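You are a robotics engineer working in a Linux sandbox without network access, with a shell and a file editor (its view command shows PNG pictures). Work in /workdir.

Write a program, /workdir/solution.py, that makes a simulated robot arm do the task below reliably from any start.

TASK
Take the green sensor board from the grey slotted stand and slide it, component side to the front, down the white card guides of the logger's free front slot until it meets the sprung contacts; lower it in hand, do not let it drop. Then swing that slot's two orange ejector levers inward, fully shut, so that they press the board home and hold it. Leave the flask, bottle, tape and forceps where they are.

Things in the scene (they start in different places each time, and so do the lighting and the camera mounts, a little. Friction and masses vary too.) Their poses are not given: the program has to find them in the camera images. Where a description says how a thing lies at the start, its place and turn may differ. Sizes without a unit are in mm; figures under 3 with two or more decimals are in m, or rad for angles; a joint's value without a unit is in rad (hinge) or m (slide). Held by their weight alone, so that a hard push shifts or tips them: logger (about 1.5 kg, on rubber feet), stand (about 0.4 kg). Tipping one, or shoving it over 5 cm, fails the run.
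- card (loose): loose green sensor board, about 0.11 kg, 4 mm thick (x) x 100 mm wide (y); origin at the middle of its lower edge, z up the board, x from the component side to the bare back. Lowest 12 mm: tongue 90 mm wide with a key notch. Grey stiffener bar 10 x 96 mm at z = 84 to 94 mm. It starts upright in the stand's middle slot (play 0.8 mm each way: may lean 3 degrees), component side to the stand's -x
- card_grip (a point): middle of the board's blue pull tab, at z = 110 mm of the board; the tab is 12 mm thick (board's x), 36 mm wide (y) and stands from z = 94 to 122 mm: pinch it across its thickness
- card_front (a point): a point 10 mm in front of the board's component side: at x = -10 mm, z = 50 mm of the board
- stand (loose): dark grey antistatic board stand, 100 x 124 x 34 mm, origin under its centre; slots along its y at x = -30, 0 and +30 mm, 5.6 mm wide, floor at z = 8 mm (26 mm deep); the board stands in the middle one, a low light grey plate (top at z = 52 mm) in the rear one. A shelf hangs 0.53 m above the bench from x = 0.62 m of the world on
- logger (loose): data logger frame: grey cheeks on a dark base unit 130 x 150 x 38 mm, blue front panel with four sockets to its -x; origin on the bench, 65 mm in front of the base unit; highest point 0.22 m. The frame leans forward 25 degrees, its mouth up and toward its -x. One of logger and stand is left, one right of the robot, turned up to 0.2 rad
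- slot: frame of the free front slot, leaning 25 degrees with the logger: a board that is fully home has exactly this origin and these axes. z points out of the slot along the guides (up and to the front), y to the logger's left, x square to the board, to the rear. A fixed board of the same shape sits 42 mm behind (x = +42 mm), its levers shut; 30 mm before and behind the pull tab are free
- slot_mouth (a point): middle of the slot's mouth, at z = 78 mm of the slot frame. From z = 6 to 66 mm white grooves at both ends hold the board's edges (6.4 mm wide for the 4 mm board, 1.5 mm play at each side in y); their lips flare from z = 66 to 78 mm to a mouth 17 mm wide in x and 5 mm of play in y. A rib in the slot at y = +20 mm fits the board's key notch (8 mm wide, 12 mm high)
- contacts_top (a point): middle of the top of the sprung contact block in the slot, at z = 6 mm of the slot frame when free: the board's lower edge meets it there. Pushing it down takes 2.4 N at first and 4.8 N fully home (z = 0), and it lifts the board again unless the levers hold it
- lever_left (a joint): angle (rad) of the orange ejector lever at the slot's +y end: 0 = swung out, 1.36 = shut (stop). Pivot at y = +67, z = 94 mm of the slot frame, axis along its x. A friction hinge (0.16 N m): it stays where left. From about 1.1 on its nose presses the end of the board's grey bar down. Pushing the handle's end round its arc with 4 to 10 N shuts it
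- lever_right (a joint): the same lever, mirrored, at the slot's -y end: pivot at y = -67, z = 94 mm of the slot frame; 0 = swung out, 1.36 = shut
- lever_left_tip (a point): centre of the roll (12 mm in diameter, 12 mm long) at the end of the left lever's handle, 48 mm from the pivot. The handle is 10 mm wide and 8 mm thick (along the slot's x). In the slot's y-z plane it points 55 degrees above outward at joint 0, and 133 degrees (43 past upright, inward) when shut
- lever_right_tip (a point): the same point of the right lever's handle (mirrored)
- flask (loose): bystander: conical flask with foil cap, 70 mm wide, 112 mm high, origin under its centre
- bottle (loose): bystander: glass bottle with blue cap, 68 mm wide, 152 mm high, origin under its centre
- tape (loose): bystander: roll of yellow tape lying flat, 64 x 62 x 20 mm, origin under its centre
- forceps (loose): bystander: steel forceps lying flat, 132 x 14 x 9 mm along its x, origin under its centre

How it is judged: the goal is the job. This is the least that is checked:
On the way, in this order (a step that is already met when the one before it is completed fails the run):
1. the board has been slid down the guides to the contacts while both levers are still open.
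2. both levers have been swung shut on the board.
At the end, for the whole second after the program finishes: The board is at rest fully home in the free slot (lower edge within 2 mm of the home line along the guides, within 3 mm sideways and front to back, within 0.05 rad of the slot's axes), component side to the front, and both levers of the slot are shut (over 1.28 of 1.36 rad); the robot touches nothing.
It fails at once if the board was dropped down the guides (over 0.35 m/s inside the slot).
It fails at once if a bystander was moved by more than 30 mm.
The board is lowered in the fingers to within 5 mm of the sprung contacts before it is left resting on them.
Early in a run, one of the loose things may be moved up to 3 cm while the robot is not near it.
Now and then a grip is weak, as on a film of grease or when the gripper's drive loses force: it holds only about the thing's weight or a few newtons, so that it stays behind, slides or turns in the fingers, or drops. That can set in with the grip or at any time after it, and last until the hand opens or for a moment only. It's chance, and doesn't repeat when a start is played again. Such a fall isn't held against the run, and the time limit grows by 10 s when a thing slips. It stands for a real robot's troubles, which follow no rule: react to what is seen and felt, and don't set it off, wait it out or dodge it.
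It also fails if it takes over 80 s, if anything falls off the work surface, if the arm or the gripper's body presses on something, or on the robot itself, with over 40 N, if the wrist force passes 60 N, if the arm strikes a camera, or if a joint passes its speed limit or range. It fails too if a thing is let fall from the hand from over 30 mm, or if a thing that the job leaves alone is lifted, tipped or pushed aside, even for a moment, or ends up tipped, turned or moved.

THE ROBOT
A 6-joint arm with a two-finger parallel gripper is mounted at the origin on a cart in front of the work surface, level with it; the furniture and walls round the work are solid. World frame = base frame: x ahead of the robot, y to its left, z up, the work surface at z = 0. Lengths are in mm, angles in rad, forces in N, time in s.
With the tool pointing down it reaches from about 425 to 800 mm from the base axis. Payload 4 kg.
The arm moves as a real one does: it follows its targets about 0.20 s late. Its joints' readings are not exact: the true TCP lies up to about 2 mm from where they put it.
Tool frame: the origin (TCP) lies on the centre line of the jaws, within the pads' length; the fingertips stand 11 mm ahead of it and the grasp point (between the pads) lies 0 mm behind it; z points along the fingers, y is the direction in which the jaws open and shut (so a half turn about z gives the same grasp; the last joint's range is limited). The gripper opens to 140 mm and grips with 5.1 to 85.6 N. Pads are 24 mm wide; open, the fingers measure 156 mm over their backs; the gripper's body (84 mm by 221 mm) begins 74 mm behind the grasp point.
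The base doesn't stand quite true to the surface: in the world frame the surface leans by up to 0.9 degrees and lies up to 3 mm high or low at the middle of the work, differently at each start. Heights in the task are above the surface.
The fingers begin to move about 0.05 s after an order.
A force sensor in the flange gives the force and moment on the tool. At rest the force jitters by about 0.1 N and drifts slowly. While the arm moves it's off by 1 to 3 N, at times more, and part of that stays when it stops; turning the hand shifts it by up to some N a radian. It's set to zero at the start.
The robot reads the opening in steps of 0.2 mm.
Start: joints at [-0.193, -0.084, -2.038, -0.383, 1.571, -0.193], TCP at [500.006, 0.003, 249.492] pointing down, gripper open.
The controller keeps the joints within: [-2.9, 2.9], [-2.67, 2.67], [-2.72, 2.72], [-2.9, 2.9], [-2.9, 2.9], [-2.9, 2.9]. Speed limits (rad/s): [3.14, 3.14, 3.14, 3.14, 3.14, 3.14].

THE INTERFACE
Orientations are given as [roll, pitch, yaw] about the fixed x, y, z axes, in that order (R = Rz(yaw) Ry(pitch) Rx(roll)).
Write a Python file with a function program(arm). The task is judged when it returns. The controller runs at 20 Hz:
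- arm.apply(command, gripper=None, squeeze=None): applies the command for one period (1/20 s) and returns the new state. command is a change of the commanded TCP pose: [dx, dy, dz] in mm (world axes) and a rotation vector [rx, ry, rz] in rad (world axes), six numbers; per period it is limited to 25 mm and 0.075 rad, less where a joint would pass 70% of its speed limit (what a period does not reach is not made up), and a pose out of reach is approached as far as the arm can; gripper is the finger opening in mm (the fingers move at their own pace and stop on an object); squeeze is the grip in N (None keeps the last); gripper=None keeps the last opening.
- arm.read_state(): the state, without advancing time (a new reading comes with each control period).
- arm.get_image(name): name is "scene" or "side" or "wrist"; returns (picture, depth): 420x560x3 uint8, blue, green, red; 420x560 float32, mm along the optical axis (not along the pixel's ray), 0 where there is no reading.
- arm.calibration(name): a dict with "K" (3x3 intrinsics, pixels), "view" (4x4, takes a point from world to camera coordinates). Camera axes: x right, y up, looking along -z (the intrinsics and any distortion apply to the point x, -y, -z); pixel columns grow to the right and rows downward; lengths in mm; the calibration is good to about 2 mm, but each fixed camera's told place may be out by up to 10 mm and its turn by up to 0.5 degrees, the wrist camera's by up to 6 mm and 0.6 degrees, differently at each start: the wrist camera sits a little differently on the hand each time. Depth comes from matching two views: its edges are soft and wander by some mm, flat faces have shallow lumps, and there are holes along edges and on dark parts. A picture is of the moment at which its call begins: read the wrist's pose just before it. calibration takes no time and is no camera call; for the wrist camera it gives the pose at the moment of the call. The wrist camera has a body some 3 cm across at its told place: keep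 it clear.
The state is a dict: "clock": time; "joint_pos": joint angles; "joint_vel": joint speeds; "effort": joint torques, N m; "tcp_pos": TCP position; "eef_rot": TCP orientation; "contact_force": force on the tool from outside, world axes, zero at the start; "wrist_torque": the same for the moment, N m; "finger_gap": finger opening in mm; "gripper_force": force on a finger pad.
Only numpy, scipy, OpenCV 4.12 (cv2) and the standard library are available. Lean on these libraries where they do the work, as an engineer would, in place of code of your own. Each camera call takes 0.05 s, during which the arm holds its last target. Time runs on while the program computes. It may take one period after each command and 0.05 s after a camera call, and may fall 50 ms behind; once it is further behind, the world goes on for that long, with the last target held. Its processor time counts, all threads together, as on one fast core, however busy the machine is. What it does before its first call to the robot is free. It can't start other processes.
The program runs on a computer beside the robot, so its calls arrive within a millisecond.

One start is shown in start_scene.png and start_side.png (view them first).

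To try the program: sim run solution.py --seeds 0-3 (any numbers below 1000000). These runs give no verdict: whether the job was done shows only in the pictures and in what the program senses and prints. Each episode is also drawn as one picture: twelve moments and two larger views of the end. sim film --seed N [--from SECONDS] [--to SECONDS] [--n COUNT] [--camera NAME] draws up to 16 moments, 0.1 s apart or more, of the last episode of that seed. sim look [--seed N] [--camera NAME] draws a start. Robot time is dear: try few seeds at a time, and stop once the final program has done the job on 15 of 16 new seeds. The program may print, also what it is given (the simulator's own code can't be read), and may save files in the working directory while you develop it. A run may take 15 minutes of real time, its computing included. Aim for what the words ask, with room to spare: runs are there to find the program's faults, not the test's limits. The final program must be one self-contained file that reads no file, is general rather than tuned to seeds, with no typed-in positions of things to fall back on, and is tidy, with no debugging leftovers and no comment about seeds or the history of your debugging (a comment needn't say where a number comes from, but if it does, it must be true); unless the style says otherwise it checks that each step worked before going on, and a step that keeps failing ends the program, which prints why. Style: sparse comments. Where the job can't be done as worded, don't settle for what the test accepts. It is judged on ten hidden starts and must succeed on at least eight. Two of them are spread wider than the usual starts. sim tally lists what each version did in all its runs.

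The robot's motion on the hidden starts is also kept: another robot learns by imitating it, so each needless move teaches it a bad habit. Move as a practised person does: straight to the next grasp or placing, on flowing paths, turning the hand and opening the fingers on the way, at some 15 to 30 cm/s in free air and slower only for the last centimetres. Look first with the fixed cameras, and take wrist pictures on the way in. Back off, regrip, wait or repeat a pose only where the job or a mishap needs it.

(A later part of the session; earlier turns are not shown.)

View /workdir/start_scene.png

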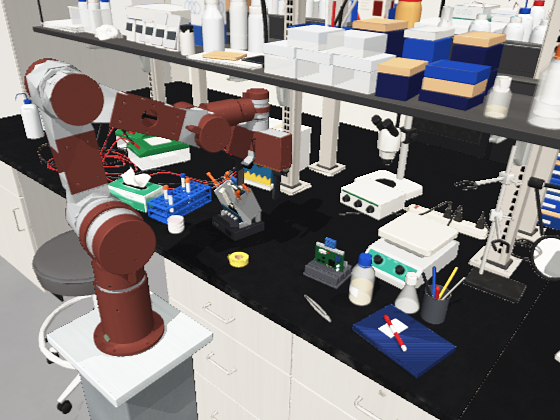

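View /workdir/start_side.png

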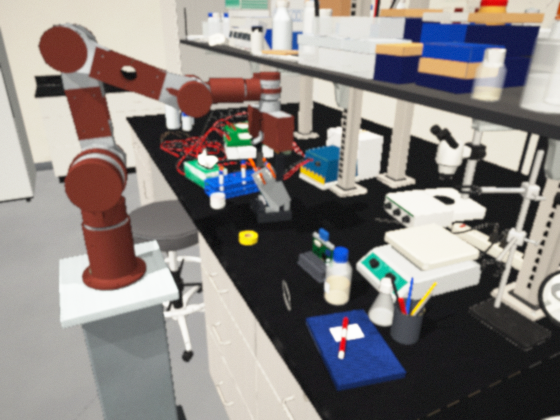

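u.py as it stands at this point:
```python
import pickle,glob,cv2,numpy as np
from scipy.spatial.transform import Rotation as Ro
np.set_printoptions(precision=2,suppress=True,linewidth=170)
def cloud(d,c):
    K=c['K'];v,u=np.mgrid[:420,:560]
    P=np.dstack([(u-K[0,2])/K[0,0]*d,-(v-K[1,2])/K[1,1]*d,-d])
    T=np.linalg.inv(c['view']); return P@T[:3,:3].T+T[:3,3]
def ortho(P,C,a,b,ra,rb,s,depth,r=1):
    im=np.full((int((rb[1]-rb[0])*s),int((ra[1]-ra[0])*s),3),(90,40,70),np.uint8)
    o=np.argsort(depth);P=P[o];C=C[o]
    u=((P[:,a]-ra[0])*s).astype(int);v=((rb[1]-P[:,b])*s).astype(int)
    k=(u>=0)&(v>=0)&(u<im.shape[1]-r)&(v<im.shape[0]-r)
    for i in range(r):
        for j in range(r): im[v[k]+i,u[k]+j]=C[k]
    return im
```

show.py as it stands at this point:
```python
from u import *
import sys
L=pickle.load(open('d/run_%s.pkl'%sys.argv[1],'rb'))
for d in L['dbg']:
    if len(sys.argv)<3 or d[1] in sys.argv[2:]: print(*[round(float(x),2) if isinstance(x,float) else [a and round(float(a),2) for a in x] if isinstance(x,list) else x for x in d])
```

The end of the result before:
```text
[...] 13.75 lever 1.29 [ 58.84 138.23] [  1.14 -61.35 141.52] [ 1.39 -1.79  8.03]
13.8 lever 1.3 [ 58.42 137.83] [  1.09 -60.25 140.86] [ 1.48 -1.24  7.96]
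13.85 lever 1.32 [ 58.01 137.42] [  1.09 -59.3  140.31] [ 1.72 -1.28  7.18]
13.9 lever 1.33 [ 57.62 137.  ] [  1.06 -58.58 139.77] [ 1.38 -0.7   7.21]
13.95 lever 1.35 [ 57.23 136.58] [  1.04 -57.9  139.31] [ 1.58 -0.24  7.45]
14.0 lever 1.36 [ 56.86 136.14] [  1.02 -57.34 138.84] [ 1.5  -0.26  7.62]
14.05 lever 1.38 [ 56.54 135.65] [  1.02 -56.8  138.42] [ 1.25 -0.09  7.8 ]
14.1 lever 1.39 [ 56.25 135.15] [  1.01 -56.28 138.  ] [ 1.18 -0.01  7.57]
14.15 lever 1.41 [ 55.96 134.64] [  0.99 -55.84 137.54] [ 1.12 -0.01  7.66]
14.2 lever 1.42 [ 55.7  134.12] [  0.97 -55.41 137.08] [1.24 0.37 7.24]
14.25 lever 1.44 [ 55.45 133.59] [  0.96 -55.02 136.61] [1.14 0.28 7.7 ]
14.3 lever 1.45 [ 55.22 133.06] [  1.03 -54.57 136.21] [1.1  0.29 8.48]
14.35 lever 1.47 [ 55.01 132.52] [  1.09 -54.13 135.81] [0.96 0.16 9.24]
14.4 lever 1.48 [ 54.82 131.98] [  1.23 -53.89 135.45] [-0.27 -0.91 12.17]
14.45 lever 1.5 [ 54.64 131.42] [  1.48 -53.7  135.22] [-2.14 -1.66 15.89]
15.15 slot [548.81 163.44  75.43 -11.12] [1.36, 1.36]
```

View /workdir/pics/film_24_3.png

```bash
cd /workdir; cat > st.py <<'E'
from u import *
import sys
L=pickle.load(open('d/run_%s.pkl'%sys.argv[1],'rb'));a,b=map(float,sys.argv[2:4]);k=int(sys.argv[4]) if len(sys.argv)>4 else 1
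S=L['st']
for i in range(1,len(S),k):
    s=S[i]
    if a<=s['clock']<=b: print('%.2f'%s['clock'],s['tcp_pos'].round(1),'v%.0f'%(np.linalg.norm(s['tcp_pos']-S[i-1]['tcp_pos'])/(s['clock']-S[i-1]['clock'])),s['contact_force'].round(1),'%.1f %.1f'%(s['finger_gap'],s['gripper_force']))
E
cat > ims.py <<'E'
from u import *
import sys
L=pickle.load(open('d/run_%s.pkl'%sys.argv[1],'rb'));a,b=map(float,sys.argv[2:4])
I=[cv2.putText(i[1].copy(),'%.2f'%i[4]['clock'],(10,400),0,1,(255,255,255),2) for i in L['im'] if a<=i[4]['clock']<=b][:12]
while len(I)%3: I.append(I[0]*0)
im=np.vstack([np.hstack(I[i:i+3]) for i in range(0,len(I),3)]);cv2.imwrite('a.png',cv2.resize(im,None,fx=.8,fy=.8,interpolation=cv2.INTER_AREA))
E
python3 st.py 360269 0 6 2; python3 st.py 360269 7.5 8.3;  python3 st.py 360269 11 11.7; python3 st.py 360269 14.4 15; python3 ims.py 360269 4.4 20
```

View /workdir/a.png

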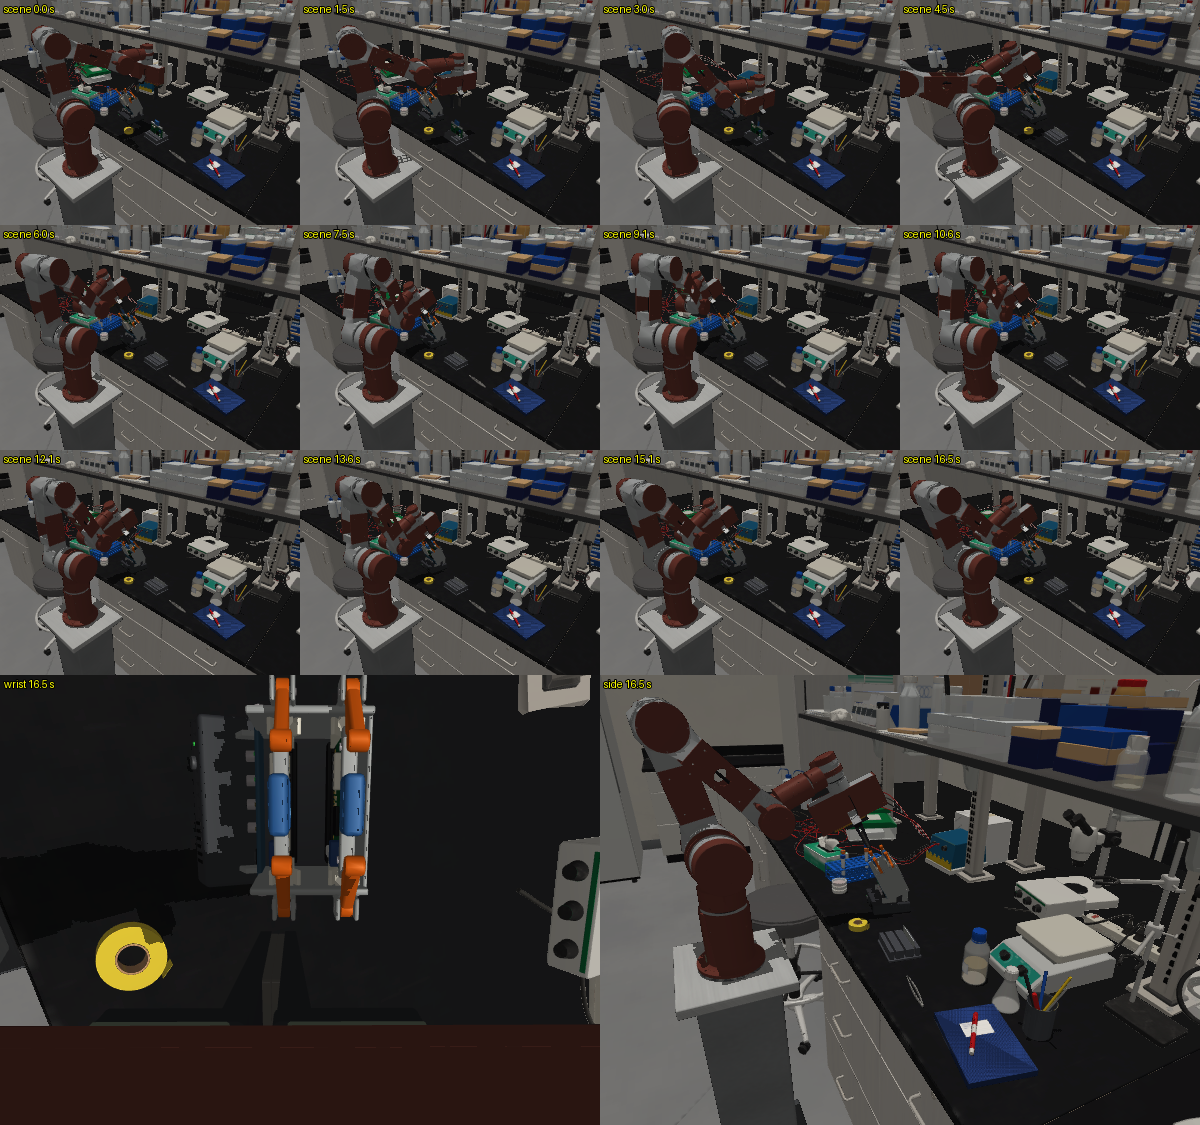

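```text
0.25 [498.6   0.3 246.1] v1 [-0.3  0.2 -0.3] 135.6 0.0
0.35 [498.8  -1.  247.2] v28 [ 0.1 -0.  -0.8] 116.3 0.0
0.45 [497.9  -4.7 247.8] v44 [-0.3  0.3 -0.4] 94.4 0.0
0.60 [494.8 -13.2 246.9] v57 [-0.2  1.2 -0.2] 60.9 0.0
0.70 [492.1 -21.6 246.2] v102 [0.3 0.8 0. ] 46.4 0.0
0.80 [488.2 -33.  244.9] v127 [-0.4  0.8 -1.3] 44.3 0.0
0.90 [483.8 -45.8 243.1] v137 [-0.3  1.2 -1. ] 44.0 0.0
1.05 [478.  -62.4 240.2] v97 [-0.8  1.  -1.5] 44.0 0.0
1.15 [474.7 -72.7 238.2] v119 [-1.2  0.5 -0.4] 44.0 0.0
1.25 [470.6 -84.5 234.7] v134 [-1.5  0.1  0.1] 44.0 0.0
1.35 [466.4 -96.8 230.3] v135 [-1.8 -0.6  0.6] 44.0 0.0
1.50 [ 461.5 -111.4  222.7] v98 [-2.3  0.2 -0.8] 44.0 0.0
1.60 [ 459.5 -119.6  215.5] v118 [-2.1 -1.6  1.3] 44.0 0.0
1.70 [ 458.4 -124.6  204.5] v126 [-1.6 -0.6  1.3] 44.0 0.0
1.80 [ 458.1 -126.7  189.7] v157 [-1.5 -0.8 -0.1] 44.0 0.0
1.95 [ 457.4 -127.4  167. ] v130 [-1.8 -1.3 -0.3] 44.0 0.0
2.05 [ 458.3 -127.9  153.5] v146 [-2.3 -0.6 -0.5] 44.0 0.0
2.15 [ 458.  -127.6  140.3] v123 [-2.1 -0.2 -0.2] 44.0 0.0
2.25 [ 458.2 -127.7  130.3] v95 [-1.4  0.1 -0.3] 44.0 0.0
2.35 [ 458.3 -127.8  122. ] v78 [-1.3  0.3 -0.5] 44.0 0.0
2.45 [ 458.2 -127.8  115.8] v56 [-1.7 -0.5 -1. ] 44.0 0.0
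2.55 [ 458.2 -127.6  112.9] v22 [-1.8 -0.4 -0.3] 44.0 0.0
2.65 [ 458.4 -127.5  112.1] v6 [-1.7 -0.  -0.4] 39.2 0.0
2.75 [ 458.5 -127.4  111.8] v3 [-2.1 -0.2 -0.5] 19.9 0.0
2.90 [ 458.5 -127.4  111.7] v1 [-2.2 -0.2  1.8] 11.8 50.0
3.00 [ 458.3 -127.3  111.7] v5 [-1.4 -0.8 -0.1] 11.8 50.0
3.10 [ 456.8 -126.2  113.1] v31 [-1.6 -0.5 -2.8] 11.8 50.0
3.25 [ 457.6 -126.7  125.4] v92 [-1.4 -0.6 -1.4] 11.8 50.0
3.35 [ 456.6 -126.4  134.5] v101 [-2.3 -0.5 -3.6] 11.8 50.0
3.45 [ 457.4 -126.8  149.5] v158 [-2.  -0.4 -1.2] 11.8 50.0
3.60 [ 456.5 -125.8  168.7] v121 [-2.  -0.4 -0.8] 11.8 50.0
3.70 [ 452.3 -121.1  180.4] v156 [-0.9 -1.8 -2.7] 11.8 50.0
3.80 [ 445.3 -110.   197.2] v222 [-0.5 -0.1 -1.8] 11.8 50.0
3.95 [431.4 -88.8 222.8] v242 [-2.3  1.4 -0.2] 11.8 50.0
4.05 [421.  -75.6 236.4] v233 [-1.3 -2.3 -2.3] 11.8 50.0
4.15 [409.6 -56.8 254.5] v285 [-1.1 -0.9 -1.8] 11.8 50.0
4.30 [395.  -27.9 278.2] v261 [-1.8  1.5 -0.4] 11.8 50.0
4.40 [387.5  -9.6 289.2] v251 [-1.4 -1.2 -1.9] 11.8 50.0
4.50 [382.7  14.6 301.2] v267 [-2.6 -0.4 -1. ] 11.8 50.0
4.65 [381.   51.7 311.1] v251 [-1.9  2.3 -1.1] 11.8 50.0
4.75 [383.6  73.8 313.9] v256 [-1.6 -0.4 -1.9] 11.8 50.0
4.85 [389.   99.8 315.4] v262 [-1.9  0.4 -3.1] 11.8 50.0
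5.00 [396.9 136.4 315.5] v243 [-1.2  1.3 -2.1] 11.8 50.0
5.10 [404.4 155.4 316.1] v214 [-2.6  0.1 -1.5] 11.8 50.0
5.20 [416.2 169.3 314.5] v174 [-1.9  0.3 -1.2] 11.8 50.0
5.35 [431.5 179.4 304.3] v134 [-0.2  0.2 -1.8] 11.8 50.0
5.45 [439.2 182.2 296.7] v114 [-1.1  0.4 -0.5] 11.8 50.0
5.55 [446.2 182.  286.7] v123 [-0.7 -0.2 -2.1] 11.8 50.0
5.70 [453.7 180.6 273.1] v98 [-1.3  0.4 -1.7] 11.8 50.0
5.80 [457.6 180.2 267. ] v72 [-1.4 -0.1 -1.4] 11.8 50.0
5.90 [461.  179.4 260. ] v77 [-2.3  0.3 -1.9] 11.8 50.0
6.00 [463.6 178.8 254.5] v54 [-2.3  0.1 -2.1] 11.8 50.0
7.50 [500.6 172.  177.3] v22 [-1.2 -0.4 -1.8] 11.8 50.0
7.55 [501.  171.9 176.5] v19 [-1.3 -0.3 -2. ] 11.8 50.0
7.60 [501.5 171.9 176. ] v14 [-2.8 -0.4  0.5] 11.8 50.0
7.65 [502.  171.9 175.6] v13 [-2.7 -0.2  0.9] 11.8 50.0
7.75 [502.  171.7 174.9] v7 [-1.9 -0.3 -1.1] 22.6 0.0
7.80 [502.2 171.9 175.7] v16 [-1.6 -0.4 -0.5] 24.8 0.0
7.85 [502.1 171.7 175.9] v7 [-1.2 -0.4 -0.9] 25.6 0.0
7.90 [501.5 171.7 176.3] v14 [-1.8 -0.2 -0.8] 25.9 0.0
7.95 [500.8 171.6 177.2] v23 [-1.3 -0.2 -1.1] 25.9 0.0
8.00 [499.6 171.6 178.9] v42 [-1.6 -0.3 -1.8] 25.9 0.0
8.05 [498. 172. 182.] v70 [-1.  -0.7 -1.7] 25.9 0.0
8.10 [495.9 172.7 186.5] v100 [-0.9 -0.6 -1.9] 25.9 0.0
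8.15 [493.5 173.9 192.4] v131 [-1.2 -0.6 -1.6] 25.9 0.0
8.20 [491.1 175.9 199.4] v153 [-2.3 -1.  -1.3] 25.9 0.0
8.25 [488.8 178.5 206.5] v158 [-1.9  0.  -0.5] 25.9 0.0
8.30 [486.7 181.4 212.4] v140 [-2.4 -0.6  1. ] 25.9 0.0
11.00 [503.4 226.7 199.3] v12 [-6.8  1.1  7.5] 0.4 3.4
11.05 [503.7 226.5 199. ] v8 [-9.1  1.1  9.7] 0.4 4.3
11.10 [503.9 226.7 198.9] v6 [-9.5  1.6 10.3] 0.4 4.7
11.15 [504.2 226.7 198.7] v6 [-10.9   1.4  11.9] 0.4 5.3
11.20 [504.3 226.7 198.6] v4 [-12.2   2.1  13.5] 0.4 6.1
11.25 [504.3 226.7 198.7] v1 [-11.8   2.1  12.5] 0.4 5.6
11.30 [503.9 226.5 198.7] v9 [-7.7  2.6  8.7] 0.4 4.9
11.35 [502.9 226.4 199.2] v22 [0.7 4.3 1.6] 0.4 2.2
11.40 [500.9 225.7 200.3] v47 [-0.2  1.5 -2.2] 0.4 0.5
11.45 [498.5 224.8 203.1] v77 [-2.   0.2 -2.3] 0.4 0.0
11.50 [496.4 224.3 208. ] v107 [-1.6  0.4 -1.2] 0.4 0.0
11.55 [494.4 223.3 213.2] v113 [-1.4  0.4 -0.1] 0.4 0.0
11.60 [492.3 221.3 217.4] v102 [-1.6  0.6 -0.4] 0.4 0.0
11.65 [490.3 217.9 220.4] v99 [-1.   0.4 -0.5] 0.4 0.0
11.70 [488.4 213.  222.3] v111 [-1.9  0.9 -0.2] 0.4 0.0
14.40 [482.3 119.7 197.9] v9 [-7.4 -0.5  9.3] 0.4 4.3
14.45 [482.7 119.9 197.8] v8 [-10.7  -0.6  11.9] 0.4 5.9
14.50 [483.  120.  197.7] v8 [-14.1  -0.9  14.7] 0.4 7.5
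14.55 [483.3 120.1 197.6] v6 [-16.7  -1.3  17. ] 0.4 8.8
14.60 [483.3 120.1 197.6] v1 [-16.3  -1.2  16.1] 0.4 8.3
14.65 [482.9 120.  197.7] v8 [-10.4   0.   11. ] 0.4 5.4
14.70 [481.6 119.1 197.9] v31 [-0.7  0.3  0.6] 0.4 0.1
14.75 [478.7 117.5 197.9] v67 [-1.5 -0.1 -3.5] 0.4 0.0
14.80 [476.1 116.7 201.7] v92 [-1.1 -0.3 -2.2] 0.4 0.0
14.85 [473.5 115.5 207.7] v134 [-1.6 -1.3 -1.1] 0.4 0.0
14.90 [470.2 114.9 214.9] v160 [-2.1 -0.9 -1.9] 0.4 0.0
14.95 [466.8 114.6 223.1] v177 [-1.7  0.1 -1. ] 0.4 0.0
15.00 [463.6 114.4 231.2] v174 [-1.7 -0.2 -0.9] 0.4 0.0
```

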